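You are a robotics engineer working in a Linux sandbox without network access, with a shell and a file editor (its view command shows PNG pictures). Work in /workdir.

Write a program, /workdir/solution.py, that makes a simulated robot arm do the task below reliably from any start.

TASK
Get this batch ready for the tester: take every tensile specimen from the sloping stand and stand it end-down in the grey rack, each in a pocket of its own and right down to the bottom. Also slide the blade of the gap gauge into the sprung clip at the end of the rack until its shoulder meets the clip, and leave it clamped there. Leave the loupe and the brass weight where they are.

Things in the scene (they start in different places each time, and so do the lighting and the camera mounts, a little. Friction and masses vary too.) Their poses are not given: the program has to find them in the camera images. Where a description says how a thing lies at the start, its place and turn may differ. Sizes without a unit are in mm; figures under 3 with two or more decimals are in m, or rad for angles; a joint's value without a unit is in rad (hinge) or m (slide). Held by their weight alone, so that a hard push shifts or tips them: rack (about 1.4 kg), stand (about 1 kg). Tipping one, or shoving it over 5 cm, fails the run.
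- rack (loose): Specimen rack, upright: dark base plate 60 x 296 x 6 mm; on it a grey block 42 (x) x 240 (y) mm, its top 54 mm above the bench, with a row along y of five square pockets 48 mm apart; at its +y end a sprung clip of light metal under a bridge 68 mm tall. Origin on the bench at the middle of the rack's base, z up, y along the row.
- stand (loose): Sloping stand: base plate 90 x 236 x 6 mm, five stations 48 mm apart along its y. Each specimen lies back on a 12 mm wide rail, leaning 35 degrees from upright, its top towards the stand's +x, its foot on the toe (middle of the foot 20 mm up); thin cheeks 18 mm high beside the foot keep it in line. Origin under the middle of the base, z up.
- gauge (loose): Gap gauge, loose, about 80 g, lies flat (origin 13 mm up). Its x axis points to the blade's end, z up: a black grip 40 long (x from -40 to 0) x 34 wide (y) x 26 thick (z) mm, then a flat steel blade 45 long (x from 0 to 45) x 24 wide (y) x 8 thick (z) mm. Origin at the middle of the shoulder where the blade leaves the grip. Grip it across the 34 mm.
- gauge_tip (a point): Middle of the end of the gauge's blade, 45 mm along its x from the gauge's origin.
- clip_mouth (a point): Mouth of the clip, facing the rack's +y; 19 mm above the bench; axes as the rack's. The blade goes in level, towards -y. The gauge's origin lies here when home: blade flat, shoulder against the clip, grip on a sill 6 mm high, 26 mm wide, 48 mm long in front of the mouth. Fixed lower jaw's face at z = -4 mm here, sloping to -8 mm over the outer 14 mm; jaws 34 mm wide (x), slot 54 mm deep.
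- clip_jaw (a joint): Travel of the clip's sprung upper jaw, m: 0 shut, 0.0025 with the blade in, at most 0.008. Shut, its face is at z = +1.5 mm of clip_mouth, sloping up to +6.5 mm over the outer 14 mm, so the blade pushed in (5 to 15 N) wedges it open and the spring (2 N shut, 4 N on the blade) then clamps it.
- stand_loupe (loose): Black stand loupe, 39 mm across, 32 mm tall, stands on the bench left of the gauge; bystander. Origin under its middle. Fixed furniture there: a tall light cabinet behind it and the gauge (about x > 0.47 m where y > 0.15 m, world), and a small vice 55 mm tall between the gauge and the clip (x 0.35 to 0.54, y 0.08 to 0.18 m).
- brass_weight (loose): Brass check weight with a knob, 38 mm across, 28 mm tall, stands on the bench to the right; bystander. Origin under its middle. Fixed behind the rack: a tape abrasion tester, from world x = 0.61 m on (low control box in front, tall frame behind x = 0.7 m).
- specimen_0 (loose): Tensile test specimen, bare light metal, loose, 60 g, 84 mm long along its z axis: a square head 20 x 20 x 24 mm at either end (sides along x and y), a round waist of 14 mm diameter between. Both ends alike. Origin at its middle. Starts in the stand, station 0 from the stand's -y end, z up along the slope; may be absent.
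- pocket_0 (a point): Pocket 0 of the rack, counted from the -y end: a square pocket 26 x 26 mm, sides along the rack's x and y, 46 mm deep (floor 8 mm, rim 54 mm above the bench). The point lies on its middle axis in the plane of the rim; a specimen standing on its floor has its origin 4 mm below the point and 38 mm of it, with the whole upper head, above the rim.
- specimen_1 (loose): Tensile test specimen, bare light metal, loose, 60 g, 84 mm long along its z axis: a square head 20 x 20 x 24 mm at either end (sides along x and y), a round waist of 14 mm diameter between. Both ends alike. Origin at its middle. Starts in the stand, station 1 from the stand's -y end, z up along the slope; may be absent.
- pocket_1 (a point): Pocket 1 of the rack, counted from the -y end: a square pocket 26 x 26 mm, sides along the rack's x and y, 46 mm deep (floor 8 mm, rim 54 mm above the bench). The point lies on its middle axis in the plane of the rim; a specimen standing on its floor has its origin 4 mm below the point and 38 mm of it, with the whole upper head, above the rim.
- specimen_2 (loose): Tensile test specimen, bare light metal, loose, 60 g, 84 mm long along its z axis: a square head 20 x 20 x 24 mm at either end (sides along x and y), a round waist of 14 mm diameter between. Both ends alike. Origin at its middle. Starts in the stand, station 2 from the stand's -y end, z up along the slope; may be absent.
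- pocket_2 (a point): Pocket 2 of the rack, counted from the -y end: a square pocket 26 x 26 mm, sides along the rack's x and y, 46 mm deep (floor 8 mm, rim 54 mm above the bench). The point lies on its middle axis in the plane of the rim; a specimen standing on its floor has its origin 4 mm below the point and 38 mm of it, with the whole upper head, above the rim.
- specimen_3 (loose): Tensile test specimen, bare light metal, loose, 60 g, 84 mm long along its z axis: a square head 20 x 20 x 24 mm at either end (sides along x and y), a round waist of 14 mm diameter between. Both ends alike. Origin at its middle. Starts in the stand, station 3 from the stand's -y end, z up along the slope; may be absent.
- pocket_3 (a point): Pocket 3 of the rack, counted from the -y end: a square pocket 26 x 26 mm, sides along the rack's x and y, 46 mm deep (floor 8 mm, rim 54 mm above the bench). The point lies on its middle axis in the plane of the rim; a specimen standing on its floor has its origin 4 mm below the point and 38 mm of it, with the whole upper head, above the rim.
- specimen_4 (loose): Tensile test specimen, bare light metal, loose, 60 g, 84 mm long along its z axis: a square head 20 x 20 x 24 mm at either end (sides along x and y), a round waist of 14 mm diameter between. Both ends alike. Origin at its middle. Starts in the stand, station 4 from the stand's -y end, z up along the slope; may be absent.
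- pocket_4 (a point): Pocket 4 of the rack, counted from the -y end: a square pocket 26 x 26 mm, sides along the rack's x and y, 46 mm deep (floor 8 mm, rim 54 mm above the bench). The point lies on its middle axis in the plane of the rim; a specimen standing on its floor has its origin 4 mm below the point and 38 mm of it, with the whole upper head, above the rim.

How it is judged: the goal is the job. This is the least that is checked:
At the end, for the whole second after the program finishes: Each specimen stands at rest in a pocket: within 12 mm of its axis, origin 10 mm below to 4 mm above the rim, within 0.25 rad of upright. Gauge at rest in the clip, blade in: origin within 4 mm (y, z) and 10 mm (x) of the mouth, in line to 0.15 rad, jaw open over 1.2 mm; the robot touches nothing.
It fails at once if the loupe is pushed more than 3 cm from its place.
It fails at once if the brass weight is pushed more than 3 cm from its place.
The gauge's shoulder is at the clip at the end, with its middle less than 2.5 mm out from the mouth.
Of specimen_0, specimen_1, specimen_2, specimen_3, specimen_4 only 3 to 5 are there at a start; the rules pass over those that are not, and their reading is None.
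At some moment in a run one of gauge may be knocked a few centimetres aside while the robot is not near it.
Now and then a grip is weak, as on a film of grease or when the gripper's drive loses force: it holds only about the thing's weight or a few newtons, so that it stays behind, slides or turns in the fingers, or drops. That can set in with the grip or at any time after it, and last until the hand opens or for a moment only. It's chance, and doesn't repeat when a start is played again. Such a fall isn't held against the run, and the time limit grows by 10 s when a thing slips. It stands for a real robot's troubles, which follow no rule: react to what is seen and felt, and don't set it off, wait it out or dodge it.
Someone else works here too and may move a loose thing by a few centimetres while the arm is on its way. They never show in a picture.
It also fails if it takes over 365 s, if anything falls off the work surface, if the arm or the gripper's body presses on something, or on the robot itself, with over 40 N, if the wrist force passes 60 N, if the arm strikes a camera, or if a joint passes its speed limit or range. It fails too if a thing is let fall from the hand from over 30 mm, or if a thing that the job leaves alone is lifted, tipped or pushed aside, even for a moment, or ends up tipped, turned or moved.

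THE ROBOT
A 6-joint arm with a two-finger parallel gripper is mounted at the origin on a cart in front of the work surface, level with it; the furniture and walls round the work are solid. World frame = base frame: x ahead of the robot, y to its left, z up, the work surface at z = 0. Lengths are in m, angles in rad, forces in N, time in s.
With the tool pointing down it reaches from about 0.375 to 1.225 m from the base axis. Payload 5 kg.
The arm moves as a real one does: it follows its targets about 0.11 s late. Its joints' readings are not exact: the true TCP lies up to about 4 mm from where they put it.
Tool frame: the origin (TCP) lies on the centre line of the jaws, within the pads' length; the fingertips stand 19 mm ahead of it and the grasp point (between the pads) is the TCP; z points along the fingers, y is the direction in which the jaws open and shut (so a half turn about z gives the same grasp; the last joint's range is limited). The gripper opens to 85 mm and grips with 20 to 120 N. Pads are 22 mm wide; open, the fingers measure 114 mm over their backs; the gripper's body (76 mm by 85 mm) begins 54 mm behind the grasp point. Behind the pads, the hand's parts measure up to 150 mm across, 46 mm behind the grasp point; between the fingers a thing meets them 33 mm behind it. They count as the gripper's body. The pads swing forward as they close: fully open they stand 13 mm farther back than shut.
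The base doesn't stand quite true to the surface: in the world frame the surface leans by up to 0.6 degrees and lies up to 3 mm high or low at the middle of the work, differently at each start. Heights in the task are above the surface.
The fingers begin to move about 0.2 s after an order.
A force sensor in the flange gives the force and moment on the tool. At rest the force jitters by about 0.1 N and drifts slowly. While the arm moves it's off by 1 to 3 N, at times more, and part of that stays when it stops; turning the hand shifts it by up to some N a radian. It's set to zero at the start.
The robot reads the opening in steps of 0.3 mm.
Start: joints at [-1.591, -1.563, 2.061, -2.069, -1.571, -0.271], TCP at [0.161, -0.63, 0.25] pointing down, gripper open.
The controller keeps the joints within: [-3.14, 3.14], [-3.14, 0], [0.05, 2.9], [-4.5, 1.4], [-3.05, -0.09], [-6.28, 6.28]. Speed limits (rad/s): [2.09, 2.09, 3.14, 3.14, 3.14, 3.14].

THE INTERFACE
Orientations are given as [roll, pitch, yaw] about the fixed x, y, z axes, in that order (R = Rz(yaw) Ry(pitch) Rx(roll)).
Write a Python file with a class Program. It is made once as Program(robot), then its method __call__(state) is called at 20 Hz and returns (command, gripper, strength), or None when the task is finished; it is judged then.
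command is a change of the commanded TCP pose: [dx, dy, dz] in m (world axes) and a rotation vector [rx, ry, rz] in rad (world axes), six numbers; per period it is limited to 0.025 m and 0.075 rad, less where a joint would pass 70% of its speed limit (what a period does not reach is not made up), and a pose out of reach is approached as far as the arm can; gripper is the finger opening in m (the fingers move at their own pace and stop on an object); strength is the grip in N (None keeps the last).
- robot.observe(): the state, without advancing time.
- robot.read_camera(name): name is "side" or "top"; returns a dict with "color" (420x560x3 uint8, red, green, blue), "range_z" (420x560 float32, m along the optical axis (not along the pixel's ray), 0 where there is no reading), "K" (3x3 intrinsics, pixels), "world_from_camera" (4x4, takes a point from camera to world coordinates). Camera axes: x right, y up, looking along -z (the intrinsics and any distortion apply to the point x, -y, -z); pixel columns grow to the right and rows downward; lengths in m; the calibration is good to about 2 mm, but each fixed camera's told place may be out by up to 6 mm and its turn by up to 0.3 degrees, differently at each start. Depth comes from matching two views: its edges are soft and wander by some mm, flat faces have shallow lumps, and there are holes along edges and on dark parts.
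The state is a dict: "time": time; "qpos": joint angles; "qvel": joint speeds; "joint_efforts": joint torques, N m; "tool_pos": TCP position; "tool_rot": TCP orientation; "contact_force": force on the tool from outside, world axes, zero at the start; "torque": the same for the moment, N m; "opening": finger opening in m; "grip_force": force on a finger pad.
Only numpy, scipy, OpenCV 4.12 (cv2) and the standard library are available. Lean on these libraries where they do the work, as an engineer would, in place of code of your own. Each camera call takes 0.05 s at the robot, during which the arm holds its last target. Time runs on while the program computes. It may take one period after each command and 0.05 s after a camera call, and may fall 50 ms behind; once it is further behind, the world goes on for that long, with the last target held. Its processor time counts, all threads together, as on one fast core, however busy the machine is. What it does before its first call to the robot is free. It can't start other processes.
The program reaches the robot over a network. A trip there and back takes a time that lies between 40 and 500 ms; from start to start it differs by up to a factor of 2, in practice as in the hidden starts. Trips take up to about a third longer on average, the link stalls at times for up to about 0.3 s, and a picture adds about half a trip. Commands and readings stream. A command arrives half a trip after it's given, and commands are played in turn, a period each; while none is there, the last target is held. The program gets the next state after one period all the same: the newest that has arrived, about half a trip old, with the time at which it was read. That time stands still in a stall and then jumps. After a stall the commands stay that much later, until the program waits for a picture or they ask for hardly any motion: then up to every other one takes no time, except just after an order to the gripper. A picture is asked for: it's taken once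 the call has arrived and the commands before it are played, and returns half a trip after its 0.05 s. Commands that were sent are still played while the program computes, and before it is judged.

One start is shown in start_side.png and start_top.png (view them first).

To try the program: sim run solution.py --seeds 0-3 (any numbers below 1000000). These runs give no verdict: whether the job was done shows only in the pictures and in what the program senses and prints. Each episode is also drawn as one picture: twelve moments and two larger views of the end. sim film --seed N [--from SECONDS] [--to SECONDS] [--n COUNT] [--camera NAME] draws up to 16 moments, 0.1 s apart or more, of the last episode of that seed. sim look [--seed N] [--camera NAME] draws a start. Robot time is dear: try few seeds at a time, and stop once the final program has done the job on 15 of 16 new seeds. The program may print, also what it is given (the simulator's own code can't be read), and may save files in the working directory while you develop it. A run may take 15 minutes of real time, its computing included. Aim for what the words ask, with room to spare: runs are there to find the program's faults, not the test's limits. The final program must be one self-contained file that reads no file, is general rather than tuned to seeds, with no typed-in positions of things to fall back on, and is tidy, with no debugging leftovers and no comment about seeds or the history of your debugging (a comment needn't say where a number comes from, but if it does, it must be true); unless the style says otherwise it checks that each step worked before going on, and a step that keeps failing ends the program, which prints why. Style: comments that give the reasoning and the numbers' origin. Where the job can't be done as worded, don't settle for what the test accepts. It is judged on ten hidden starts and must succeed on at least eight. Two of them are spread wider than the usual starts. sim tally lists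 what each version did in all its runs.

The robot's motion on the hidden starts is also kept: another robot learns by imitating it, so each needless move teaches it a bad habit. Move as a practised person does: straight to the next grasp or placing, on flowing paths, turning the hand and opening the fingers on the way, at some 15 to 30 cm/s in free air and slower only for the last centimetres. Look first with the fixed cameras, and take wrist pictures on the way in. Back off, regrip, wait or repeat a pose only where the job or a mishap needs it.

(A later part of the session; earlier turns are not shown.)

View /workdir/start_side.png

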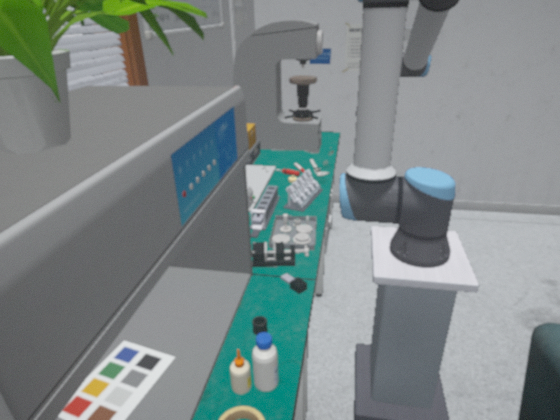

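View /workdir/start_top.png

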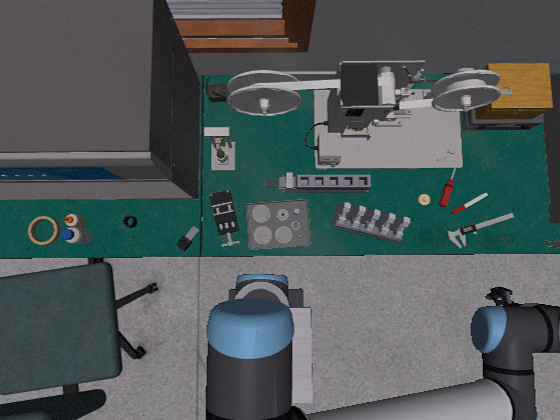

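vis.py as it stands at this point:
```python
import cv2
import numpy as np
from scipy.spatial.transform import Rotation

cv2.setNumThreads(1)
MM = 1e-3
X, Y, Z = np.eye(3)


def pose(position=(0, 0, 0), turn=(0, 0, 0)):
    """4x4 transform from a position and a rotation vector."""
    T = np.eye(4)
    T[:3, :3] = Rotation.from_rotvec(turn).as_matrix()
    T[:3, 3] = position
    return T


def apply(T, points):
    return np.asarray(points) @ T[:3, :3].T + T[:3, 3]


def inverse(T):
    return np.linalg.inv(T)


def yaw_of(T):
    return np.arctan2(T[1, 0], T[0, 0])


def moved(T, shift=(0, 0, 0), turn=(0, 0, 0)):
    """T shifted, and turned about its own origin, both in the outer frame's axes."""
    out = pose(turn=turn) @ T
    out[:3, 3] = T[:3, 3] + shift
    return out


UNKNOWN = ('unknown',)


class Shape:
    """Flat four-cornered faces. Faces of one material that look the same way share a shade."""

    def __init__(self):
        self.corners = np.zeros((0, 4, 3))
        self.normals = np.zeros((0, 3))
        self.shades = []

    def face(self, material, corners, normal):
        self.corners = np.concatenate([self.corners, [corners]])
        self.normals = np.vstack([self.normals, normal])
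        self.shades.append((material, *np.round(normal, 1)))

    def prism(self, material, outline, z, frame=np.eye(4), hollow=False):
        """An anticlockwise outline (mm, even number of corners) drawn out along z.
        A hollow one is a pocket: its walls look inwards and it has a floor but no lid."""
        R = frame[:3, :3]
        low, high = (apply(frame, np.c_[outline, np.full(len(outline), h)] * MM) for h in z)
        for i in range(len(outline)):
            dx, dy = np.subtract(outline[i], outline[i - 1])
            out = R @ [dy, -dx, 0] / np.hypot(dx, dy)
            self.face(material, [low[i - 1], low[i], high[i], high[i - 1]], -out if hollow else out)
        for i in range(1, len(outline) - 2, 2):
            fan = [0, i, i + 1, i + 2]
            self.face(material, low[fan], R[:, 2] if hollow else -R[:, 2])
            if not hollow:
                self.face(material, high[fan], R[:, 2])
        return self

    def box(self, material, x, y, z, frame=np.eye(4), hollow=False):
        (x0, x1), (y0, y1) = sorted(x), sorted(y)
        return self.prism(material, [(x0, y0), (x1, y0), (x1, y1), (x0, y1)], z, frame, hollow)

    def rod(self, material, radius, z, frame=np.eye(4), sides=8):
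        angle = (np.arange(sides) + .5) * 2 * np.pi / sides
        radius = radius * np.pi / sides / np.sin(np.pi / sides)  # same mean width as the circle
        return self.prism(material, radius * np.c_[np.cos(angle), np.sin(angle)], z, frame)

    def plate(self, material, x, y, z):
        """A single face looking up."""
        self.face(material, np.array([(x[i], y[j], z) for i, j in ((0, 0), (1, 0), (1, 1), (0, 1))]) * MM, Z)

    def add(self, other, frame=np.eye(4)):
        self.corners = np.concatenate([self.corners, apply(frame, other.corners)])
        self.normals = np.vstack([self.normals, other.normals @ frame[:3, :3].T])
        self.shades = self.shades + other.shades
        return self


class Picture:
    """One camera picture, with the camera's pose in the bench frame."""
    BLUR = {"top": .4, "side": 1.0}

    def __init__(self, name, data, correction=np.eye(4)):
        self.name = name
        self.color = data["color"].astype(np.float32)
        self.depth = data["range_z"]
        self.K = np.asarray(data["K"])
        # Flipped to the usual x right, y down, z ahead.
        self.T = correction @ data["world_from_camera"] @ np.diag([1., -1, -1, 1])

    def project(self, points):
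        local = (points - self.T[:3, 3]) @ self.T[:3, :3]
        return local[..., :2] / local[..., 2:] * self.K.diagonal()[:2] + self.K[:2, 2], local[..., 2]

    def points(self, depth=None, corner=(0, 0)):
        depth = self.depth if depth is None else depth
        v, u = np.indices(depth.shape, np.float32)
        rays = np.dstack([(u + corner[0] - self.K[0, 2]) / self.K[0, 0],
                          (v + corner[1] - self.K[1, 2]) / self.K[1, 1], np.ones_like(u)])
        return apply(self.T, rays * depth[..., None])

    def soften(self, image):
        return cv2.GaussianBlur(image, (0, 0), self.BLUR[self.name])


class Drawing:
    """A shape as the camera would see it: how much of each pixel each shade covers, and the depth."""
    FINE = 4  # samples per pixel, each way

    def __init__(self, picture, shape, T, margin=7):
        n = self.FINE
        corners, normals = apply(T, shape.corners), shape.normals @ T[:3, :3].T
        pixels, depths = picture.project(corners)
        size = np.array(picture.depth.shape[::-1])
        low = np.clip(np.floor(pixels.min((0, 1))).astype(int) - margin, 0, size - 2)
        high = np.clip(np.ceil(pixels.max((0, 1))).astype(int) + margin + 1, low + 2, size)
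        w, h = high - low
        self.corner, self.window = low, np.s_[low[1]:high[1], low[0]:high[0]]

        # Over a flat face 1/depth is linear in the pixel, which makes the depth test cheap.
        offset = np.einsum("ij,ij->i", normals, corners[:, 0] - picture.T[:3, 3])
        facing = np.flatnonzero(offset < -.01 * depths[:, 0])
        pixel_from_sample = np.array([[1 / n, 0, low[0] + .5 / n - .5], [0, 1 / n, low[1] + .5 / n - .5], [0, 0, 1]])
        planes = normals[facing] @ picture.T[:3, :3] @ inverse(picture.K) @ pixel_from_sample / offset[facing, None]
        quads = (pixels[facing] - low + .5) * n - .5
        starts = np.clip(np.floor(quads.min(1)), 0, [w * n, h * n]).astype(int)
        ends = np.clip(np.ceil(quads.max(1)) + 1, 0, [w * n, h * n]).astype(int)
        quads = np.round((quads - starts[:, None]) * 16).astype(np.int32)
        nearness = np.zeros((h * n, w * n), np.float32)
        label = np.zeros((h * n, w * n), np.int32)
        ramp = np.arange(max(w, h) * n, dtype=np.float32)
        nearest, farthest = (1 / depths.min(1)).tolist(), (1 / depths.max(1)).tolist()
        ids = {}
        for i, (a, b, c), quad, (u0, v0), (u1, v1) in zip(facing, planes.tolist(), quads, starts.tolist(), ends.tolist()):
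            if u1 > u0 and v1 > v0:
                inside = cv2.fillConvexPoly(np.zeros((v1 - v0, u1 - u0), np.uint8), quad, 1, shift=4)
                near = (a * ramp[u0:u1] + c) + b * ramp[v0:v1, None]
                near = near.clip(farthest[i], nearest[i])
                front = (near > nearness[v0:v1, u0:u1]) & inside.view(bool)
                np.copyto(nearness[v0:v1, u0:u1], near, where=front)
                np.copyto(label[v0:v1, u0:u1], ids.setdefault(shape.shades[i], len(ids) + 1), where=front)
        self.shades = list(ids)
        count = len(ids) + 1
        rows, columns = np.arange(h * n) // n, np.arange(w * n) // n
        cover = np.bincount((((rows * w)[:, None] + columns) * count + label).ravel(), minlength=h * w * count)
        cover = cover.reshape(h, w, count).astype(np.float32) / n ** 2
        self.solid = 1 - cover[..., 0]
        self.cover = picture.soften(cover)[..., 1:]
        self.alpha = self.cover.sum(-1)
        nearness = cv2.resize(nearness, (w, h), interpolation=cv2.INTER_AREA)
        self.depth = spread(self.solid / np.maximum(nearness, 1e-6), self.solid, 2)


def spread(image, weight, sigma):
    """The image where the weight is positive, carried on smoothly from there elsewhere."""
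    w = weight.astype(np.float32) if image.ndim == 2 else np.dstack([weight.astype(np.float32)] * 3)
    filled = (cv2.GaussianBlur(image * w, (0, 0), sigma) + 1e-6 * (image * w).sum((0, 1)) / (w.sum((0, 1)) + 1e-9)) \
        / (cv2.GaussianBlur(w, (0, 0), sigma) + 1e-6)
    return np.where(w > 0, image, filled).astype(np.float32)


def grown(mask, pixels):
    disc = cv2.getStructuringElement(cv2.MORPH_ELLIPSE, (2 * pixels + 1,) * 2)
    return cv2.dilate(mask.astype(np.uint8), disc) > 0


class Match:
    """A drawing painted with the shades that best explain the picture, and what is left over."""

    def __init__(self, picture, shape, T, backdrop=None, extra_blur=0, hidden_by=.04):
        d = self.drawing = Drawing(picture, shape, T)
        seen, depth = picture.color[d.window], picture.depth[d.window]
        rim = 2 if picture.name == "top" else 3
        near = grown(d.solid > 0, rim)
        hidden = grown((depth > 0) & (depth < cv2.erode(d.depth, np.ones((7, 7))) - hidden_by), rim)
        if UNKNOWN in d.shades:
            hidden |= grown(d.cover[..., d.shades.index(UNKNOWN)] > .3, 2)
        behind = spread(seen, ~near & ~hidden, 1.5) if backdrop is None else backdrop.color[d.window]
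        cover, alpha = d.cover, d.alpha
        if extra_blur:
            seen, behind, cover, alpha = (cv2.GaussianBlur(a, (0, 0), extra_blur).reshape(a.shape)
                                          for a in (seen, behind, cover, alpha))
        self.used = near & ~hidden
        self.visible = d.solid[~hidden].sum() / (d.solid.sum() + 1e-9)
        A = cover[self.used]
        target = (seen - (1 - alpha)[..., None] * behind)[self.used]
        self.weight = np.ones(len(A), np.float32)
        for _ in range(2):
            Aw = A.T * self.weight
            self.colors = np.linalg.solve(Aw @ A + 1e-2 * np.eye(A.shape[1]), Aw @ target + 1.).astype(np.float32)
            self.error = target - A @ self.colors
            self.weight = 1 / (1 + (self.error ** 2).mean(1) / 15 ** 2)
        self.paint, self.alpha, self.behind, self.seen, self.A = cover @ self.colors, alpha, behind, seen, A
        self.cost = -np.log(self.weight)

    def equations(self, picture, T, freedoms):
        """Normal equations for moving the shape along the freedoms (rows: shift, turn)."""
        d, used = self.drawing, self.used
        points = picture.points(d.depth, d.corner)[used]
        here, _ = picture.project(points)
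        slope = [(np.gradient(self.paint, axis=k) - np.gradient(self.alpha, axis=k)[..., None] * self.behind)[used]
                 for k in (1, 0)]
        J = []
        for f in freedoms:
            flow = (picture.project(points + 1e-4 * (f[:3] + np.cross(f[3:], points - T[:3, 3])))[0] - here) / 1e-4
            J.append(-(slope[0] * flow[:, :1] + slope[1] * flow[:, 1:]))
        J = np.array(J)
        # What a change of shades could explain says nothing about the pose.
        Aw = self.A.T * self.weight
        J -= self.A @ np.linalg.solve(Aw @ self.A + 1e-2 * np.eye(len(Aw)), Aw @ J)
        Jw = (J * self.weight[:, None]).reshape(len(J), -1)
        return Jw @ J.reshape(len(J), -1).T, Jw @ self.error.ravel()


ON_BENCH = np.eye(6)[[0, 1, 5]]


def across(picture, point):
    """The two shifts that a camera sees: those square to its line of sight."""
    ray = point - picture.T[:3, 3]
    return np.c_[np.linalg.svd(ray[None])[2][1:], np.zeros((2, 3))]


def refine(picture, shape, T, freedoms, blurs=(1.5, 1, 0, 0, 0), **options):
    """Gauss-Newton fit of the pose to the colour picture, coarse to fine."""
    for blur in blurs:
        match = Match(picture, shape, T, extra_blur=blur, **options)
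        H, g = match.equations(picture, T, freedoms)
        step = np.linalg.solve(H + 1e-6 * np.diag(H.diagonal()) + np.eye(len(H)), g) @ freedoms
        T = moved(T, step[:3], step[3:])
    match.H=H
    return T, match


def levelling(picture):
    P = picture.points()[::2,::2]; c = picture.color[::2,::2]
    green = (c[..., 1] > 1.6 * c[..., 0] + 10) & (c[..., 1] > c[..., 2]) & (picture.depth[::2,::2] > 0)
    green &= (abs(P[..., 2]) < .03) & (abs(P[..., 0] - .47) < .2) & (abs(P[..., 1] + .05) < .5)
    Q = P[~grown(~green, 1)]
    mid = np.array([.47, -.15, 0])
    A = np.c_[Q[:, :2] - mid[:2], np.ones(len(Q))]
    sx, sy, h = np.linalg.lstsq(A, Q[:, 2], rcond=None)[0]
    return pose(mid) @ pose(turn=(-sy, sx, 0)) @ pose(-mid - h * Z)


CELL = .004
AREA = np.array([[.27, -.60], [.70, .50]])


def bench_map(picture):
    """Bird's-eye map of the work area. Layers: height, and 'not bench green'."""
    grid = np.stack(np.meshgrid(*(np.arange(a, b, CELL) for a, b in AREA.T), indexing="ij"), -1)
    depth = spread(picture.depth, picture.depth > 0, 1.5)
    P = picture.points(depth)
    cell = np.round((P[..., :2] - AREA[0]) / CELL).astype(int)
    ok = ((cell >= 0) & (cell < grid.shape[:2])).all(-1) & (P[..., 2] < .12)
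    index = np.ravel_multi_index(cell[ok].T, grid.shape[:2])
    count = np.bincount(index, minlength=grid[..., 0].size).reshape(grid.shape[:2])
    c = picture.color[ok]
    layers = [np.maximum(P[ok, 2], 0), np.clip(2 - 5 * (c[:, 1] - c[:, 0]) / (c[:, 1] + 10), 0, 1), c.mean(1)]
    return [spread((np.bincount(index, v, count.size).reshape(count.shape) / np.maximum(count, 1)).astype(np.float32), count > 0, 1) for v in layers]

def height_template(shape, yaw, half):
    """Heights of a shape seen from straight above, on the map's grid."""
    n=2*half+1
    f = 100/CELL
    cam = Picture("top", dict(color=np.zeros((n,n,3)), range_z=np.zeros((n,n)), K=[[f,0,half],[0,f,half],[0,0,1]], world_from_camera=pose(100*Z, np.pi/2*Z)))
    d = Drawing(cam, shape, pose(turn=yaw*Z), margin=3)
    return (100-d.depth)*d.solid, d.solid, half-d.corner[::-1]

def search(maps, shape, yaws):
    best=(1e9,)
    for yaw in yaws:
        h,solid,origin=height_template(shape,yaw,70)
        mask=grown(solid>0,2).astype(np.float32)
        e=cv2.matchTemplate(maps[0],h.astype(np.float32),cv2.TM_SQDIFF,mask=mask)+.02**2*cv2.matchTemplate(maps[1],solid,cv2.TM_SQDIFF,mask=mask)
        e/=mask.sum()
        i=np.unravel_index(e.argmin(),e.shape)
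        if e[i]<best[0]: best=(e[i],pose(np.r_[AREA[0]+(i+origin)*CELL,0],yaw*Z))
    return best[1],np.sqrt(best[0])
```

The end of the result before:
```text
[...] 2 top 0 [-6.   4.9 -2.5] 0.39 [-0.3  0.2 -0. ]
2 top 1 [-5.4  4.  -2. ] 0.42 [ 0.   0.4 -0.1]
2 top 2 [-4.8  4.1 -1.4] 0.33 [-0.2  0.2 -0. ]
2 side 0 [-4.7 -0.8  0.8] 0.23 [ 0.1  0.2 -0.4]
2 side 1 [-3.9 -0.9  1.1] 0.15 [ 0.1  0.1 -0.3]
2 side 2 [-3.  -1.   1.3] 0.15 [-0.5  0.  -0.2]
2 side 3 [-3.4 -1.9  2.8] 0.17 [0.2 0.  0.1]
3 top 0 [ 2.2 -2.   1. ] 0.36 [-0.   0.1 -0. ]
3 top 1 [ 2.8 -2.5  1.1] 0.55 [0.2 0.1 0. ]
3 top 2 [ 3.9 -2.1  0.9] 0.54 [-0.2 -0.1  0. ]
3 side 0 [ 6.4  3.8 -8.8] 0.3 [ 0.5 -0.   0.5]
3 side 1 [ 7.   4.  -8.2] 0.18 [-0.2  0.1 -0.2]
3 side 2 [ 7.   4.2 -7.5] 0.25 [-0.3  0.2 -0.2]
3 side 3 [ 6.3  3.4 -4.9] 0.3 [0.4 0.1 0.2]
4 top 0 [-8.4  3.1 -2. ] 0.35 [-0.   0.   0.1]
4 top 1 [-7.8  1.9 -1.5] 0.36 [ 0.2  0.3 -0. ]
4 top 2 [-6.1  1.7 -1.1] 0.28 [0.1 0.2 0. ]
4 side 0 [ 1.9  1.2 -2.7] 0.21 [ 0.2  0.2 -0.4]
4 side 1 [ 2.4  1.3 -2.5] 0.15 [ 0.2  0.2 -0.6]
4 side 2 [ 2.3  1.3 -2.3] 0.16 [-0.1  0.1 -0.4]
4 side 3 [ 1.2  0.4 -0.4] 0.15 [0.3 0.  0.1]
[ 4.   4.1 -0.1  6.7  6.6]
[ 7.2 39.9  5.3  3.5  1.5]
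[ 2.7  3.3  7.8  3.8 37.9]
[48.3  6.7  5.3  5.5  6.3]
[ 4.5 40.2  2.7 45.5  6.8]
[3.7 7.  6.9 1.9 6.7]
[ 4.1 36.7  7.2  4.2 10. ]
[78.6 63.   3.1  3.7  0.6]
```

```bash
cd /workdir; mkdir -p src logs; cat > src/a_head.py <<'E'
"""Racks the tensile specimens and clamps the gap gauge in the rack's clip.

A pocket leaves 3 mm of play, less than the error of either camera or of the arm, so nothing is
taken from their told poses alone. Box models of the things and of the hand are fitted to the
colour pictures, to a fraction of a pixel, and the arm's base is placed so that its hand is where
the cameras see it. All poses are 4x4 transforms in the bench frame: the top camera's world,
levelled so that the bench is z = 0.

Models are written in mm, everything else is in m, rad, N and s.
"""
from collections import deque
from functools import lru_cache

import cv2
import numpy as np
from scipy.ndimage import convolve1d
from scipy.spatial.transform import Rotation, Slerp

cv2.setNumThreads(1)  # all threads' time counts, so more of them gain nothing

MM = 1e-3
X, Y, Z = np.eye(3)
inverse = np.linalg.inv
norm = np.linalg.norm


class GiveUp(Exception):
    """A step has kept failing; the message says which."""


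# ---------------------------------------------------------------------------------- transforms

def pose(position=(0, 0, 0), turn=(0, 0, 0)):
    """Transform from a position and a rotation vector."""
    T = np.eye(4)
    T[:3, :3] = Rotation.from_rotvec(turn).as_matrix()
    T[:3, 3] = position
    return T


def apply(T, points):
    return np.asarray(points) @ T[:3, :3].T + T[:3, 3]


def moved(T, shift=(0, 0, 0), turn=(0, 0, 0)):
    """T shifted, and turned about its own origin, both in the outer frame's axes."""
    out = pose(turn=turn) @ T
    out[:3, 3] = T[:3, 3] + shift
    return out


def at_height(T, z):
    return moved(T, (z - T[2, 3]) * Z)


def turn_between(A, B):
    return Rotation.from_matrix(B[:3, :3] @ A[:3, :3].T).as_rotvec()


def distance(A, B):
    return norm(A[:3, 3] - B[:3, 3])


def yaw_of(T):
    return np.arctan2(T[1, 0], T[0, 0])


DOWN = pose(turn=np.pi * X)  # tool frame that points down another frame's z, jaws along its y


E
cat > src/b_models.py <<'E'
# -------------------------------------------------------------------------------------- models

UNKNOWN = "unknown"  # material of parts that only blank out pixels


class Shape:
    """Flat four-cornered faces. Faces of one material that look the same way share a shade."""

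    def __init__(self):
        self.corners, self.normals, self.shades = np.zeros((0, 4, 3)), np.zeros((0, 3)), []

    def face(self, material, corners, normal, matt=False):
        self.corners = np.concatenate([self.corners, [corners]])
        self.normals = np.vstack([self.normals, normal])
        self.shades.append(material if matt else (material, *np.round(normal, 1)))

    def prism(self, material, outline, z, frame=np.eye(4), floor=-1, lid=True, matt=False):
        """An anticlockwise outline with an even number of corners, drawn out along z.
        With floor=1 it is a hole: walls and floor look inwards. A matt one has a single shade."""
        R = frame[:3, :3]
        low, high = (apply(frame, np.c_[outline, np.full(len(outline), h)] * MM) for h in z)
        for i in range(len(outline)):
            dx, dy = np.subtract(outline[i], outline[i - 1])
            normal = floor * R @ [-dy, dx, 0] / np.hypot(dx, dy)
            self.face(material, [low[i - 1], low[i], high[i], high[i - 1]], normal, matt)
        for i in range(1, len(outline) - 2, 2):
            self.face(material, low[[0, i, i + 1, i + 2]], floor * R[:, 2], matt)
            if lid:
                self.face(material, high[[0, i, i + 1, i + 2]], R[:, 2], matt)
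        return self

    def box(self, material, x, y, z, **options):
        (x0, x1), (y0, y1) = sorted(x), sorted(y)
        return self.prism(material, [(x0, y0), (x1, y0), (x1, y1), (x0, y1)], z, **options)

    def rod(self, material, radius, z, sides=8, **options):
        angle = (np.arange(sides) + .5) * 2 * np.pi / sides
        radius *= np.pi / sides / np.sin(np.pi / sides)  # gives the circle's mean width
        return self.prism(material, radius * np.c_[np.cos(angle), np.sin(angle)], z, **options)

    def link(self, material, start, end, half_thickness, half_width):
        """A finger link: a matt bar between two (y, z) points, a little past each of them."""
        start, end = np.array(start), np.array(end)
        along = (end - start) / norm(end - start) * half_thickness
        side = np.array([-along[1], along[0]])
        start, end = start - .7 * along, end + .7 * along
        frame = np.eye(4)[[2, 0, 1, 3]]
        return self.prism(material, [start - side, end - side, end + side, start + side],
                          (-half_width, half_width), frame=frame, matt=True)

    def add(self, other, frame=np.eye(4)):
        self.corners = np.concatenate([self.corners, apply(frame, other.corners)])
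        self.normals = np.vstack([self.normals, other.normals @ frame[:3, :3].T])
        self.shades = self.shades + other.shades
        return self


# Sizes are the task's. Those it does not give, marked "fitted", come from fitting these models
# to camera pictures.
PITCH = .048
LEAN = np.radians(35)
HALF_LENGTH = .042  # of a specimen
RIM, FLOOR = .054, .008
BLADE = .045
# Poses of a specimen in each station (foot at x = -22: fitted) and on each pocket's floor (middle
# of the row at y = -25: fitted), and of the gauge in the clip (mouth at y = 154: fitted).
STATIONS = [pose((-.022, (i - 2) * PITCH, .020), LEAN * Y) @ pose(HALF_LENGTH * Z) for i in range(5)]
POCKETS = [pose((0, -.025 + (i - 2) * PITCH, FLOOR + HALF_LENGTH)) for i in range(5)]
HOME = pose((0, .154, .019), -np.pi / 2 * Z)
FLAT = pose(.013 * Z)  # the gauge lying on the bench

HEAD = Shape().box("head", (-10, 10), (-10, 10), (18, 42))
SPECIMEN = Shape().add(HEAD).box("head", (-10, 10), (-10, 10), (-42, -18)).rod("waist", 7, (-18, 18))
GAUGE = Shape().box("grip", (-40, 0), (-17, 17), (-13, 13)).box("blade", (0, 45), (-12, 12), (-4, 4))


def empty_rack():
    rack = Shape().box("base", (-30, 30), (-148, 148), (0, 6)).box("base", (-13, 13), (148, 203), (0, 6))
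    rack.box("block", (-21, 21), (-145, 95), (6, 54), lid=False)
    rows = [pocket[1, 3] / MM for pocket in POCKETS]
    edges = [-145, *(y + side for y in rows for side in (-13, 13)), 95]
    lands = [((-13, 13), y) for y in zip(edges[::2], edges[1::2])]
    for (x0, x1), (y0, y1) in lands + [((-21, -13), (-145, 95)), ((13, 21), (-145, 95))]:
        rack.face("block", np.array([(x0, y0, 54), (x1, y0, 54), (x1, y1, 54), (x0, y1, 54)]) * MM, Z)
    for y in rows:
        rack.box("pocket", (-13, 13), (y - 13, y + 13), (8, 54), floor=1, lid=False)
    # The clip's outside: fitted.
    rack.box("lower jaw", (-19, 19), (101, 154), (6, 13)).box("upper jaw", (-17, 17), (101, 148), (22, 38))
    rack.box("bridge", (-25.5, 25.5), (111, 131), (62, 68))
    for side in (-1, 1):
        rack.box("bridge", (19.5 * side, 25.5 * side), (111, 131), (6, 62))
    return rack


def empty_stand():
    """Toe, cheeks, posts and the rails' length: fitted."""
    stand = Shape().box("base", (-45, 45), (-118, 118), (0, 6))
    stand.box("toe", (-14, 14), (-111, 111), (-48, -42), frame=STATIONS[2])
    for station in STATIONS:
        y = station[1, 3] / MM
        stand.box("rail", (10, 16), (-6, 6), (-42, 36.5), frame=station)
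        stand.box("post", (22.5, 28.5), (y - 3, y + 3), (6, 55))
        for side in (-1, 1):
            stand.box("cheek", (-10, 10), (12 * side, 14 * side), (-42, -24), frame=station)
    return stand


def finger_swing(opening):
    """Angle of the fingers' parallel links, and how far the tips stand ahead of the TCP (mm).
    Links of 57.5 mm give the task's 19 mm when shut and 13 mm less when fully open."""
    angle = np.arcsin((opening / 2 / MM - 5.7) / 57.5)
    return angle, 19 + 57.5 * (np.cos(angle) - 1)


@lru_cache
def hand_shape(opening):
    """The hand and the wrist's bright ring, in the tool frame. All but the pads' width: fitted."""
    y = opening / 2 / MM
    angle, tip = finger_swing(opening)
    knuckle = (y + 24.5, tip - 51.2)
    elbow = (30.6 + 31.7 * np.sin(angle + .99), -87.5 + 31.7 * np.cos(angle + .99))
    finger = Shape().box("black", (-11, 11), (y, y + 1.6), (tip - 40, tip), matt=True)
    finger.box("pad", (-11, 11), (y + 1.6, y + 6.1), (tip - 40, tip), matt=True)
    finger.link("black", (y + 5.6, tip - 18), knuckle, 6.4, 4.5)
    finger.link("black", (13.2, -73), (y + 8.7, tip - 44), 7.5, 9.7)
    finger.link("coupler", elbow, knuckle, 5.4, 11).link("driver", (30.6, -87.5), elbow, 7.2, 3.4)
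    hand = Shape().add(finger).add(finger, pose(turn=np.pi * Z))
    hand.box("black", (-11.3, 11.3), (-33.3, 33.3), (-109.5, -57.3), matt=True)
    hand.rod("black", 36.2, (-156.5, -109.5), sides=16, matt=True).rod("ring", 44.5, (-204, -156.5), sides=16)
    return hand.rod("wrist", 44.5, (-218, -204), sides=16, matt=True).rod(UNKNOWN, 48, (-234, -218), matt=True)


E
cat > src/c_vision.py <<'E'
# -------------------------------------------------------------------------------------- vision

# Where loose things are looked for: from the bench's front edge to the furniture behind them.
AREA = np.array([[.28, -.66], [.68, .54]])
MIDDLE = np.array([.47, -.2, 0])  # small turns of the frames are taken about this point of the work
CELL = .004  # of the bird's-eye map; a little over a pixel
ON_BENCH = np.eye(6)[[0, 1, 5]]  # freedoms are rows of (shift, turn)


def spread(image, known, sigma):
    """The image where it is known, carried on smoothly from there elsewhere."""
    weight = known.astype(np.float32)
    if image.ndim == 3:
        weight = cv2.merge([weight] * 3)
    part = (image * weight).astype(np.float32)
    mean = part.sum((0, 1)) / (weight.sum((0, 1)) + 1e-9)
    filled = (cv2.GaussianBlur(part, (0, 0), sigma) + 1e-6 * mean) / (cv2.GaussianBlur(weight, (0, 0), sigma) + 1e-6)
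    return np.where(weight > 0, image, filled).astype(np.float32)


def grown(mask, pixels):
    disc = cv2.getStructuringElement(cv2.MORPH_ELLIPSE, (2 * pixels + 1,) * 2)
    return cv2.dilate(mask.astype(np.uint8), disc) > 0


def not_green(color):
    """0 on the bench's mat, whose red is under half of its green; 1 on anything grey."""
    return np.clip(2 - 5 * (color[..., 1] - color[..., 0]) / (color[..., 1] + 10), 0, 1)


class Picture:
    """One camera picture, and the camera's pose (x right, y down, z ahead) in the bench frame."""
    BLUR = {"top": .4, "side": 1.}  # of the lenses, in pixels: fitted

    def __init__(self, name, data, correction=np.eye(4)):
        self.name = name
        self.color = data["color"].astype(np.float32)
        self.depth = data["range_z"]
        self.K = np.asarray(data["K"])
        self.T = correction @ data["world_from_camera"] @ np.diag([1., -1, -1, 1])

    def project(self, points):
        """Pixels and depths of points."""
        local = (points - self.T[:3, 3]) @ self.T[:3, :3]
        return local[..., :2] / local[..., 2:] * self.K.diagonal()[:2] + self.K[:2, 2], local[..., 2]

    def points(self, mask, depth=None, corner=(0, 0)):
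        """The points seen at a mask's pixels; the mask may be of a window with its own depths."""
        v, u = np.nonzero(mask)
        rays = np.c_[(np.c_[u, v] + corner - self.K[:2, 2]) / self.K.diagonal()[:2], np.ones(len(u))]
        return apply(self.T, rays * (self.depth if depth is None else depth)[v, u, None])

    def across(self, T):
        """The freedoms that this camera judges well: the two shifts square to its line of sight."""
        return np.c_[np.linalg.svd([T[:3, 3] - self.T[:3, 3]])[2][1:], np.zeros((2, 3))]

    def levelling(self):
        """The transform that lays the bench, as this picture shows it, on z = 0."""
        points = self.points(~grown((not_green(self.color) > 0) | (self.depth == 0), 2))
        points = points[in_area(points) & (abs(points[:, 2]) < .03)] - MIDDLE
        (sx, sy, height), *_ = np.linalg.lstsq(np.c_[points[:, :2], np.ones(len(points))], points[:, 2], rcond=None)
        return pose(MIDDLE, (-sy, sx, 0)) @ pose(-MIDDLE - height * Z)

    def bench_map(self):
        """Bird's-eye layers of the work area: height, 'not green', and where they are known."""
        size = np.ceil((AREA[1] - AREA[0]) / CELL).astype(int) + 1
        points, color = self.points(self.depth > 0), self.color[self.depth > 0]
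        keep = in_area(points) & (points[:, 2] < .11)  # what is higher is the arm, or furniture
        points, color = points[keep], color[keep]
        index = np.ravel_multi_index(np.round((points[:, :2] - AREA[0]) / CELL).astype(int).T, size)
        count, height, grey = (np.bincount(index, values, size.prod()).reshape(size)
                               for values in (None, np.maximum(points[:, 2], 0), not_green(color)))
        layers = [spread(layer / np.maximum(count, 1), count > 0, 1) for layer in (height, grey)]
        return *layers, grown(count > 0, 1).astype(np.float32)


def in_area(points):
    return ((points[:, :2] > AREA[0]) & (points[:, :2] < AREA[1])).all(1)


class Drawing:
    """A shape as a camera would see it: how much of each pixel each shade covers, and its depth."""
    FINE = 4  # samples per pixel, each way

    def __init__(self, picture, shape, T, margin=7):
        n = self.FINE
        corners, normals = apply(T, shape.corners), shape.normals @ T[:3, :3].T
        pixels, depths = picture.project(corners)
        size = np.array(picture.depth.shape[::-1])
        low = np.clip(np.floor(pixels.min((0, 1))).astype(int) - margin, 0, size - 2)
        high = np.clip(np.ceil(pixels.max((0, 1))).astype(int) + margin + 1, low + 2, size)
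        w, h = high - low
        self.corner, self.window = low, np.s_[low[1]:high[1], low[0]:high[0]]

        # Over a flat face the nearness, 1 / depth, is linear in the pixel: a cheap depth test.
        offset = np.einsum("ij,ij->i", normals, corners[:, 0] - picture.T[:3, 3])
        facing = np.flatnonzero(offset < -.01 * depths[:, 0])
        to_pixel = np.array([[1 / n, 0, low[0] + .5 / n - .5], [0, 1 / n, low[1] + .5 / n - .5], [0, 0, 1]])
        planes = normals[facing] @ picture.T[:3, :3] @ inverse(picture.K) @ to_pixel / offset[facing, None]
        quads = (pixels[facing] - low + .5) * n - .5
        bounds = np.c_[np.floor(quads.min(1)), np.ceil(quads.max(1)) + 1].clip(0, [w * n, h * n] * 2).astype(int)
        quads = np.round((quads - bounds[:, None, :2]) * 16).astype(np.int32)
        limits = (1 / np.c_[depths.max(1), depths.min(1)]).tolist()
        nearness, label = np.zeros((h * n, w * n), np.float32), np.zeros((h * n, w * n), np.int32)
        ramp = np.arange(max(w, h) * n, dtype=np.float32)
        labels = {}
        for i, (a, b, c), quad, (u0, v0, u1, v1) in zip(facing, planes.tolist(), quads, bounds.tolist()):
            if u1 > u0 and v1 > v0:
                inside = cv2.fillConvexPoly(np.zeros((v1 - v0, u1 - u0), np.uint8), quad, 1, shift=4)
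                near = (a * ramp[u0:u1] + c + b * ramp[v0:v1, None]).clip(*limits[i])
                front = (near > nearness[v0:v1, u0:u1]) & inside.view(bool)
                np.copyto(nearness[v0:v1, u0:u1], near, where=front)
                np.copyto(label[v0:v1, u0:u1], labels.setdefault(shape.shades[i], len(labels) + 1), where=front)

        count = len(labels) + 2  # with the background, and a spare so that no array is empty
        pixel = (np.arange(h * n) // n * w)[:, None] + np.arange(w * n) // n
        cover = np.bincount((pixel * count + label).ravel(), minlength=h * w * count)
        cover = cover.reshape(h, w, count).astype(np.float32) / n ** 2
        self.solid = 1 - cover[..., 0]
        self.unknown = cover[..., labels.get(UNKNOWN, -1)] > .3
        self.cover = cover[..., 1:]
        nearness = cv2.resize(nearness, (w, h), interpolation=cv2.INTER_AREA)
        self.depth = spread(self.solid / np.maximum(nearness, 1e-6), self.solid > 0, 2)


def depth_gap(picture, shape, T):
    """How far behind a shape's surface the picture's depth lies: about 0 if it is there, well
    above if it is not, negative if something hides it, NaN if there is no reading."""
    drawing = Drawing(picture, shape, T, margin=1)
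    depth = picture.depth[drawing.window]
    gaps = (depth - drawing.depth)[(drawing.solid > .95) & (depth > 0)]
    return np.median(gaps) if len(gaps) > 3 else np.nan


class Match:
    """A drawing painted in the shades that explain the picture best, and what is left over.
    Solving for the shades makes the fit independent of the lighting."""
    OUTLIER = 15  # grey levels; five times the cameras' noise

    def __init__(self, picture, shape, T, blur=0):
        self.picture, self.T = picture, T
        self.drawing = drawing = Drawing(picture, shape, T)
        seen, depth = picture.color[drawing.window], picture.depth[drawing.window]
        lens = picture.BLUR[picture.name]
        rim = round(1.5 + 1.5 * lens)
        near = grown(drawing.solid > 0, rim)
        in_front = (depth > 0) & (depth < cv2.erode(drawing.depth, np.ones((7, 7))) - .04)
        hidden = grown(in_front, rim) | grown(drawing.unknown, 2)
        self.used = near & ~hidden
        self.visible = drawing.solid[~hidden].sum() / (drawing.solid.sum() + 1e-9)
        self.behind = spread(seen, ~near & ~hidden, 1.5)
        if blur:
            seen, self.behind = (cv2.GaussianBlur(image, (0, 0), blur) for image in (seen, self.behind))
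        cover = np.atleast_3d(cv2.GaussianBlur(drawing.cover, (0, 0), np.hypot(lens, blur)))
        self.alpha, self.cover = cover.sum(-1), cover[self.used]
        target = (seen - (1 - self.alpha[..., None]) * self.behind)[self.used]
        self.weight = np.ones(len(target), np.float32)
        for _ in range(2):
            shades = self.best_shades(target)
            self.error = target - self.cover @ shades
            self.weight = 1 / (1 + (self.error ** 2).mean(1) / self.OUTLIER ** 2)
        self.paint = cover @ shades
        self.misfit = -np.log(self.weight).mean() if len(target) else np.inf

    def best_shades(self, target):
        weighted = self.cover.T * self.weight
        return np.linalg.solve(weighted @ self.cover + .01 * np.eye(len(weighted)), weighted @ target)

    def equations(self, freedoms):
        """Normal equations for moving the shape along the freedoms."""
        points = self.picture.points(self.used, self.drawing.depth, self.drawing.corner)
        pixels, _ = self.picture.project(points)
        du, dv = ((np.gradient(self.paint, axis=k) - np.gradient(self.alpha, axis=k)[..., None] * self.behind)[self.used]
                  for k in (1, 0))
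        J = []
        for freedom in freedoms:
            velocity = freedom[:3] + np.cross(freedom[3:], points - self.T[:3, 3])
            flow = (self.picture.project(points + 1e-4 * velocity)[0] - pixels) / 1e-4
            change = -du * flow[:, :1] - dv * flow[:, 1:]
            J.append(change - self.cover @ self.best_shades(change))  # less what other shades would explain
        J = np.reshape(J, (len(freedoms), -1))
        weighted = J * np.repeat(self.weight, 3)
        return weighted @ J.T, weighted @ self.error.ravel()


def refine(picture, shape, T, freedoms, blurs=(2, 1, 0)):
    """Gauss-Newton fit of a pose to the colour picture, coarse to fine. Returns the last Match."""
    for blur in blurs:
        for _ in range(4):
            match = Match(picture, shape, T, blur)
            H, g = match.equations(freedoms)
            step = np.linalg.solve(H + 1e-4 * np.diag(H.diagonal()) + np.eye(len(H)), g) @ freedoms
            size = norm(step[:3]) + .1 * norm(step[3:])
            step *= min(1, .01 / (size + 1e-9))  # the slopes say nothing beyond some pixels
            T = moved(T, step[:3], step[3:])
            if size < (.25 + .4 * blur) * MM:
                break
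    match.T = T
    return match


class Finder:
    """Coarse search for a thing on the bench: its outline and heights against the bird's-eye map."""

    def __init__(self, shape, yaws):
        half, height = 70, 100  # a camera this far up sees straight down, one cell to a pixel
        K = [[height / CELL, 0, half], [0, height / CELL, half], [0, 0, 1]]
        blank = np.zeros((2 * half + 1,) * 2)
        above = Picture("top", dict(color=blank, range_z=blank, K=K, world_from_camera=pose(height * Z, np.pi / 2 * Z)))
        self.templates = []
        for yaw in yaws:
            drawing = Drawing(above, shape, pose(turn=yaw * Z), margin=2)
            # The depth camera's edges are soft, so the template's are too.
            heights = cv2.GaussianBlur((height - drawing.depth) * drawing.solid, (0, 0), .8)
            mask = grown(drawing.solid > 0, 2).astype(np.float32)
            self.templates.append((yaw, half - drawing.corner[::-1], heights, drawing.solid, mask))

    def find(self, layers, around=None):
        """Best pose and its RMS error in m, over the whole map or within 12 cm of a pose."""
        height, grey, known = layers
        colour_weight = .02  # a cell of the wrong colour counts like 2 cm of height
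        grey = colour_weight * grey
        stack = cv2.merge([known * (height ** 2 + grey ** 2), known * height, known * grey, known])
        best = (np.inf, None)
        for yaw, origin, heights, solid, mask in self.templates:
            low, high = np.zeros(2, int), None
            if around is not None:
                corner = np.round((around[:2, 3] - AREA[0]) / CELL).astype(int) - origin
                low = np.clip(corner - 30, 0, np.subtract(known.shape, mask.shape))
                high = low + mask.shape + 60
            part = stack[low[0]:, low[1]:] if high is None else stack[low[0]:high[0], low[1]:high[1]]
            # The sum of squared differences over known cells, multiplied out into correlations.
            solid = colour_weight * solid
            terms = cv2.merge([mask, -2 * heights, -2 * solid, heights ** 2 + solid ** 2])
            seen = cv2.matchTemplate(np.ascontiguousarray(part[..., 3]), mask, cv2.TM_CCORR)
            error = cv2.matchTemplate(part, terms, cv2.TM_CCORR) / np.maximum(seen, 1)
            error[seen < .6 * mask.sum()] = np.inf
            cell = np.unravel_index(error.argmin(), error.shape)
            if error[cell] < best[0]:
                best = error[cell], pose((*(AREA[0] + (cell + low + origin) * CELL), 0), yaw * Z)
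        return best[1], np.sqrt(best[0])


class Alignment:
    """A frame's pose in the bench frame: a Kalman filter on its small shift and turn."""

    def __init__(self, T, shift_sd, turn_sd):
        self.T, self.covariance = T, np.diag(np.r_[shift_sd, turn_sd] ** 2)

    def update(self, point, freedoms, shift):
        """Take in that a point of this frame should move by shift, as far as the freedoms tell.
        Returns the correction made. Fits repeat to about 0.7 mm; as much is allowed for errors
        that vary over the bench, so that the newest look, which is the nearest, counts most."""
        variance = (.7 * MM) ** 2
        self.covariance[:3, :3] += variance * np.eye(3)
        directions = freedoms[:, :3]
        H = np.c_[directions, np.cross(point - MIDDLE, directions)]
        gain = self.covariance @ H.T @ inverse(H @ self.covariance @ H.T + variance * np.eye(len(H)))
        twist = gain @ directions @ shift
        self.covariance -= gain @ H @ self.covariance
        correction = pose(MIDDLE + twist[:3], twist[3:]) @ pose(-MIDDLE)
        self.T = correction @ self.T
        return correction


E
cat > src/d_arm.py <<'E'
# -------------------------------------------------------------------------------------- motion

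PERIOD = .05
TRAVEL, NEAR, CREEP = .26, .09, .03  # speeds in free air, next to things, and into contact
TURN_RATE = 1.  # two thirds of the interface's limit, and well inside the joints'
BLEND = np.hanning(9)[1:-1] / np.hanning(9).sum()  # rounds starts, corners and stops over 0.35 s


class Arm:
    """Moves the hand through poses in the bench frame. Its actions are generators of commands."""

    def __init__(self, state):
        self.base = None  # Alignment of the base frame; set once the bench has been seen
        self.forces = deque(maxlen=10)
        self.take(state)
        self.commanded = self.reading()
        self.opening, self.strength = state["opening"], None

    def take(self, state):
        self.state = state
        self.forces.append(np.asarray(state["contact_force"]))

    def reading(self):
        return pose(self.state["tool_pos"], Rotation.from_euler("xyz", self.state["tool_rot"]).as_rotvec())

    def tool(self):
        return self.base.T @ self.reading()

    def target(self):
        return self.base.T @ self.commanded

    def jolt(self):
        """Change of force over the last half second. The sensor's offset swings by 10 N a radian
        as the hand turns, so the force itself says little; a contact comes on faster than that."""
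        return self.forces[-1] - self.forces[0]

    def step(self, goal):
        """One period, towards a pose in the base frame."""
        command = np.r_[goal[:3, 3] - self.commanded[:3, 3], turn_between(self.commanded, goal)]
        self.commanded = goal
        yield command, self.opening, self.strength

    def move(self, *legs, stop=None):
        """One flowing path through legs of (pose, speed). Returns False if stop() cut it short."""
        poses = [self.commanded] + [inverse(self.base.T) @ T for T, _ in legs]
        durations = [max(distance(A, B) / speed, norm(turn_between(A, B)) / TURN_RATE, 1e-3)
                     for A, B, (_, speed) in zip(poses, poses[1:], legs)]
        times = np.r_[0, np.cumsum(durations)]
        pad = len(BLEND) // 2
        ticks = np.clip(np.arange(1 - pad, np.ceil(times[-1] / PERIOD) + pad + 1) * PERIOD, 0, times[-1])
        poses = np.array(poses)
        turns = Slerp(times, Rotation.from_matrix(poses[:, :3, :3]))(ticks).as_quat()
        turns[1:] *= np.cumprod(np.sign((turns[1:] * turns[:-1]).sum(1)))[:, None]  # q and -q are one turn
        path = np.c_[np.transpose([np.interp(ticks, times, poses[:, k, 3]) for k in range(3)]), turns]
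        for point in convolve1d(path, BLEND, axis=0, mode="nearest"):
            if stop and stop():
                return False
            yield from self.step(pose(point[:3], Rotation.from_quat(point[3:]).as_rotvec()))
        return True

    def wait(self, done, limit=1.5):
        """Hold still until done(). The limit covers a slow trip, a stall and the fingers' delay."""
        for _ in range(round(limit / PERIOD)):
            if done():
                return True
            yield from self.step(self.commanded)
        return False

    def arrived(self):
        return distance(self.reading(), self.commanded) < .5 * MM


E
cat > exp1.py <<'E'
import pickle,os,time
RACK,STAND=empty_rack(),empty_stand()
def loaded(base,slots,full):
    s=Shape().add(base)
    for i in full: s.add(SPECIMEN,slots[i])
    return s
class Program:
    def __init__(s,robot):
        s.robot=robot;s.fr=Finder(RACK,np.arange(-.6,.61,.04));s.fs=Finder(loaded(STAND,STATIONS,range(5)),np.arange(-.6,.61,.05));s.arm=None;s.g=s.run();s.log=[];s.pics=[];s.tag=''
    def __call__(s,st):
        if s.arm is None: s.arm=Arm(st)
        s.arm.take(st);s.log.append((s.tag,st,s.arm.commanded))
        c=next(s.g,None)
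        if c is None: pickle.dump((s.log,s.pics),open('/workdir/logs/e%d.pkl'%len(os.listdir('/workdir/logs')),'wb'))
        return c
    def look(s,n):
        d=s.robot.read_camera(n);s.arm.take(s.robot.observe());p=Picture(n,d,s.level if n=='top' else s.side.T);s.pics.append((s.tag,n,d,p.T,s.arm.state,s.arm.base and s.arm.tool()));return p
    def sight(s,p):
        T=s.arm.tool();f=p.across(T);m=refine(p,hand_shape(round(s.arm.state['opening'],3)),T,f);d=(m.T-T)[:3,3]
        print('hand',p.name,(d*1000).round(1),round(m.visible,2),round(m.misfit,2));s.arm.base.update(T[:3,3],f,d)
    def touch(s,d,L,tag,thr=3):
        a=s.arm;s.tag=tag;T=a.target();yield from a.wait(lambda:False,.3);f0=a.forces[-1]
        yield from a.move((moved(T,d*L),.006),stop=lambda:(a.forces[-1]-f0)@-d>thr)
        print(tag,((a.tool()-T)[:3,3]@d*1000).round(2),(a.forces[-1]-f0).round(1))
        yield from a.move((T,.05))
    def run(s):
        a=s.arm;s.level=np.eye(4);s.side=Alignment(np.eye(4),[1]*3,[1]*3)
        top,side=s.look('top'),s.look('side');t=time.process_time()
        s.level,l2=top.levelling(),side.levelling();top.T=s.level@top.T;side.T=l2@side.T
        s.side=Alignment(l2,(.006,.006,.002),(.002,.002,.004))
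        a.base=Alignment(pose(MIDDLE,(turn_between(np.eye(4),s.level)+turn_between(np.eye(4),l2))/2)@pose(-MIDDLE),(.006,.006,.003),(.002,.002,.003))
        M=top.bench_map();R,e=s.fr.find(M);S,e2=s.fs.find(M);print(e,e2,time.process_time()-t)
        R=refine(top,RACK,R,ON_BENCH).T;S=refine(top,loaded(STAND,STATIONS,range(5)),S,ON_BENCH,(2,1)).T
        full=[i for i in range(5) if depth_gap(top,HEAD,S@STATIONS[i])<.02];sh=loaded(STAND,STATIONS,full);S=refine(top,sh,S,ON_BENCH,(0,)).T
        for h,T in((sh,S),(RACK,R)):
            f=side.across(T);m=refine(side,h,T,f);print('reg',((m.T-T)[:3,3]*1000).round(1));side.T=s.side.update(T[:3,3],f,(T-m.T)[:3,3])@side.T
        print(full,R[:2,3],S[:2,3],time.process_time()-t)
        grip=pose(.032*Z)@DOWN;a.strength=20
        for k,i in enumerate(full[:2]):
            G=S@STATIONS[i]@grip;H=G@pose(-.05*Z);a.opening=.034;s.tag='go'
            if k==0:
                yield from a.move((moved(H,turn=-.35*Z),TRAVEL));top=s.look('top');s.sight(top);s.sight(s.look('side'))
                yield from a.move((G@pose(-.035*Z),NEAR))
            else:
                yield from a.move((moved(a.target(),.05*Z),.15),(H,TRAVEL));s.sight(s.look('side'))
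            s.tag='appr';yield from a.move((G,NEAR));s.tag='close';a.opening=0
            yield from a.wait(lambda:False,1.2);print('held',a.state['opening'],a.state['grip_force'],a.forces[-1])
            if k==0:
                R2,e=s.fr.find(top.bench_map(),R);R2=refine(top,RACK,R2,ON_BENCH).T;print('rack moved',distance(R,R2),e);R=R2
            P=R@POCKETS[k*3]@grip;s.tag='carry'
            yield from a.move((G@pose(-.03*Z),NEAR),(moved(G@pose(-.03*Z),.04*Z),TRAVEL),(moved(P,.066*Z),TRAVEL))
            s.sight(s.look('side'));s.look('top');s.tag='ins';f0=a.forces[-1]
            ok=yield from a.move((moved(P,.05*Z),NEAR),(moved(P,.04*Z),.008),(moved(P,.035*Z),.02),stop=lambda:norm(a.forces[-1]-f0)>5)
            if not ok: print('blocked',a.forces[-1]-f0);return
            for d,n in((X,'+x'),(-X,'-x'),(Y,'+y'),(-Y,'-y')): yield from s.touch(R[:3,:3]@d,.008,n+str(k),1.5)
            yield from a.move((moved(P,.005*Z),NEAR));yield from s.touch(-Z,.012,'floor%d'%k,4 if k==0 else 15)
            yield from a.move((P,CREEP));a.opening=.034;s.tag='open';yield from a.wait(lambda:False,.8)
        s.tag='tip';yield from a.move((moved(P,.05*Z),NEAR));a.opening=0;yield from a.wait(lambda:False,.8)
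        yield from a.move((moved(P,.05*Z+R[:3,1]*-.072),NEAR),(at_height(moved(P,R[:3,1]*-.072),.054+.019+.005),NEAR));s.sight(s.look('side'));yield from s.touch(-Z,.01,'rim')
E
cat src/[a-d]*.py exp1.py > dev.py; sim run dev.py --seeds 0-1
```

```text
seed 0: stopped at 22.89 s: the force at the wrist passed 60 N (22.89 s, 0.49 s of it while the program computed)
  peaks (forces smoothed over 0.04 s; joint_speed as a share of its limit): {'wrist_N': 64.64, 'joint_speed': 0.26}
  printed:
    0.009916737 0.013859422 0.29758148
    reg [-2.8 -0.3 -0. ]
    reg [-0.7  0.7 -1.7]
    [0, 1, 2, 3, 4] [ 0.55938469 -0.25022107] [ 0.43606645 -0.37497436] 0.39344472
    hand top [-2.  -4.1  1.2] 0.37 0.45
    hand side [ 2.4  1.9 -4.3] 0.87 0.29
    held 0.019584 24.485711753368378 [-10.37689507  -6.32236182   6.15847246]
    rack moved 4.2173984569506074e-05 0.010195057
    hand side [ 1.4 -1.   3.4] 0.74 0.18
    +x0 1.63 [-1.6  0.1 -0.8]
    -x0 4.0 [ 2.  -0.3 -0.1]
    +y0 2.89 [-0.1 -2.6 -0.4]
    -y0 1.95 [-0.4  2.1  0.5]
    floor0 2.91 [-0.6  0.6  4.2]
    hand side [ 2.6  0.7 -0.9] 0.83 0.38
seed 1: ran (50.08 s, 0.52 s of it while the program computed)
  peaks (forces smoothed over 0.04 s; joint_speed as a share of its limit): {'wrist_N': 41.45, 'joint_speed': 0.26}; upsets: ['gauge knocked at 37.7 s']
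  printed:
    0.009592259 0.013845852 0.30320092
    reg [ 1.7 -2.   4.6]
    reg [-2.  -0.1 -0.5]
    [0, 2, 3, 4] [ 0.55075618 -0.1735718 ] [ 0.42366819 -0.35774323] 0.38721793000000004
    hand top [-7.4  2.6 -1.9] 0.33 0.53
    hand side [ 1.2  1.2 -2.7] 0.87 0.3
    held 0.019584 25.929876565933228 [ 4.31562866  8.04218399 -4.11063863]
    rack moved 5.097032172972639e-06 0.009944765
    hand side [ 0.8 -1.5  4.1] 0.72 0.27
    +x0 1.28 [-2.1 -0.4  0.4]
    -x0 4.09 [ 1.9  0.6 -0.2]
    +y0 2.82 [ 0.2 -1.7 -0.3]
    -y0 2.31 [-0.8  1.9  0.6]
    floor0 2.03 [-0.8  0.8  8.9]
    hand side [ 3.2  0.9 -1.2] 0.82 0.4
    held 0.0 0.0 [ 4.53791829  8.71244512 -4.51904144]
    hand side [-0.1 -1.   2.2] 0.68 0.35
    +x1 7.34 [-0.8  0.  -0.5]
    -x1 7.34 [-0.4 -0.5  0.3]
    +y1 7.35 [ 0.4 -0.8  0.1]
    -y1 7.29 [0.5 0.6 0.3]
    floor1 10.97 [0.  0.3 0.8]
    hand side [ 0.  -0.6  1.4] 0.7 0.34
    rim 5.47 [-6.1  4.1 14.5]
seed 0 drawn, picture: /workdir/pics/film_15_0.png
seed 1 drawn, picture: /workdir/pics/film_15_1.png
2 run
```

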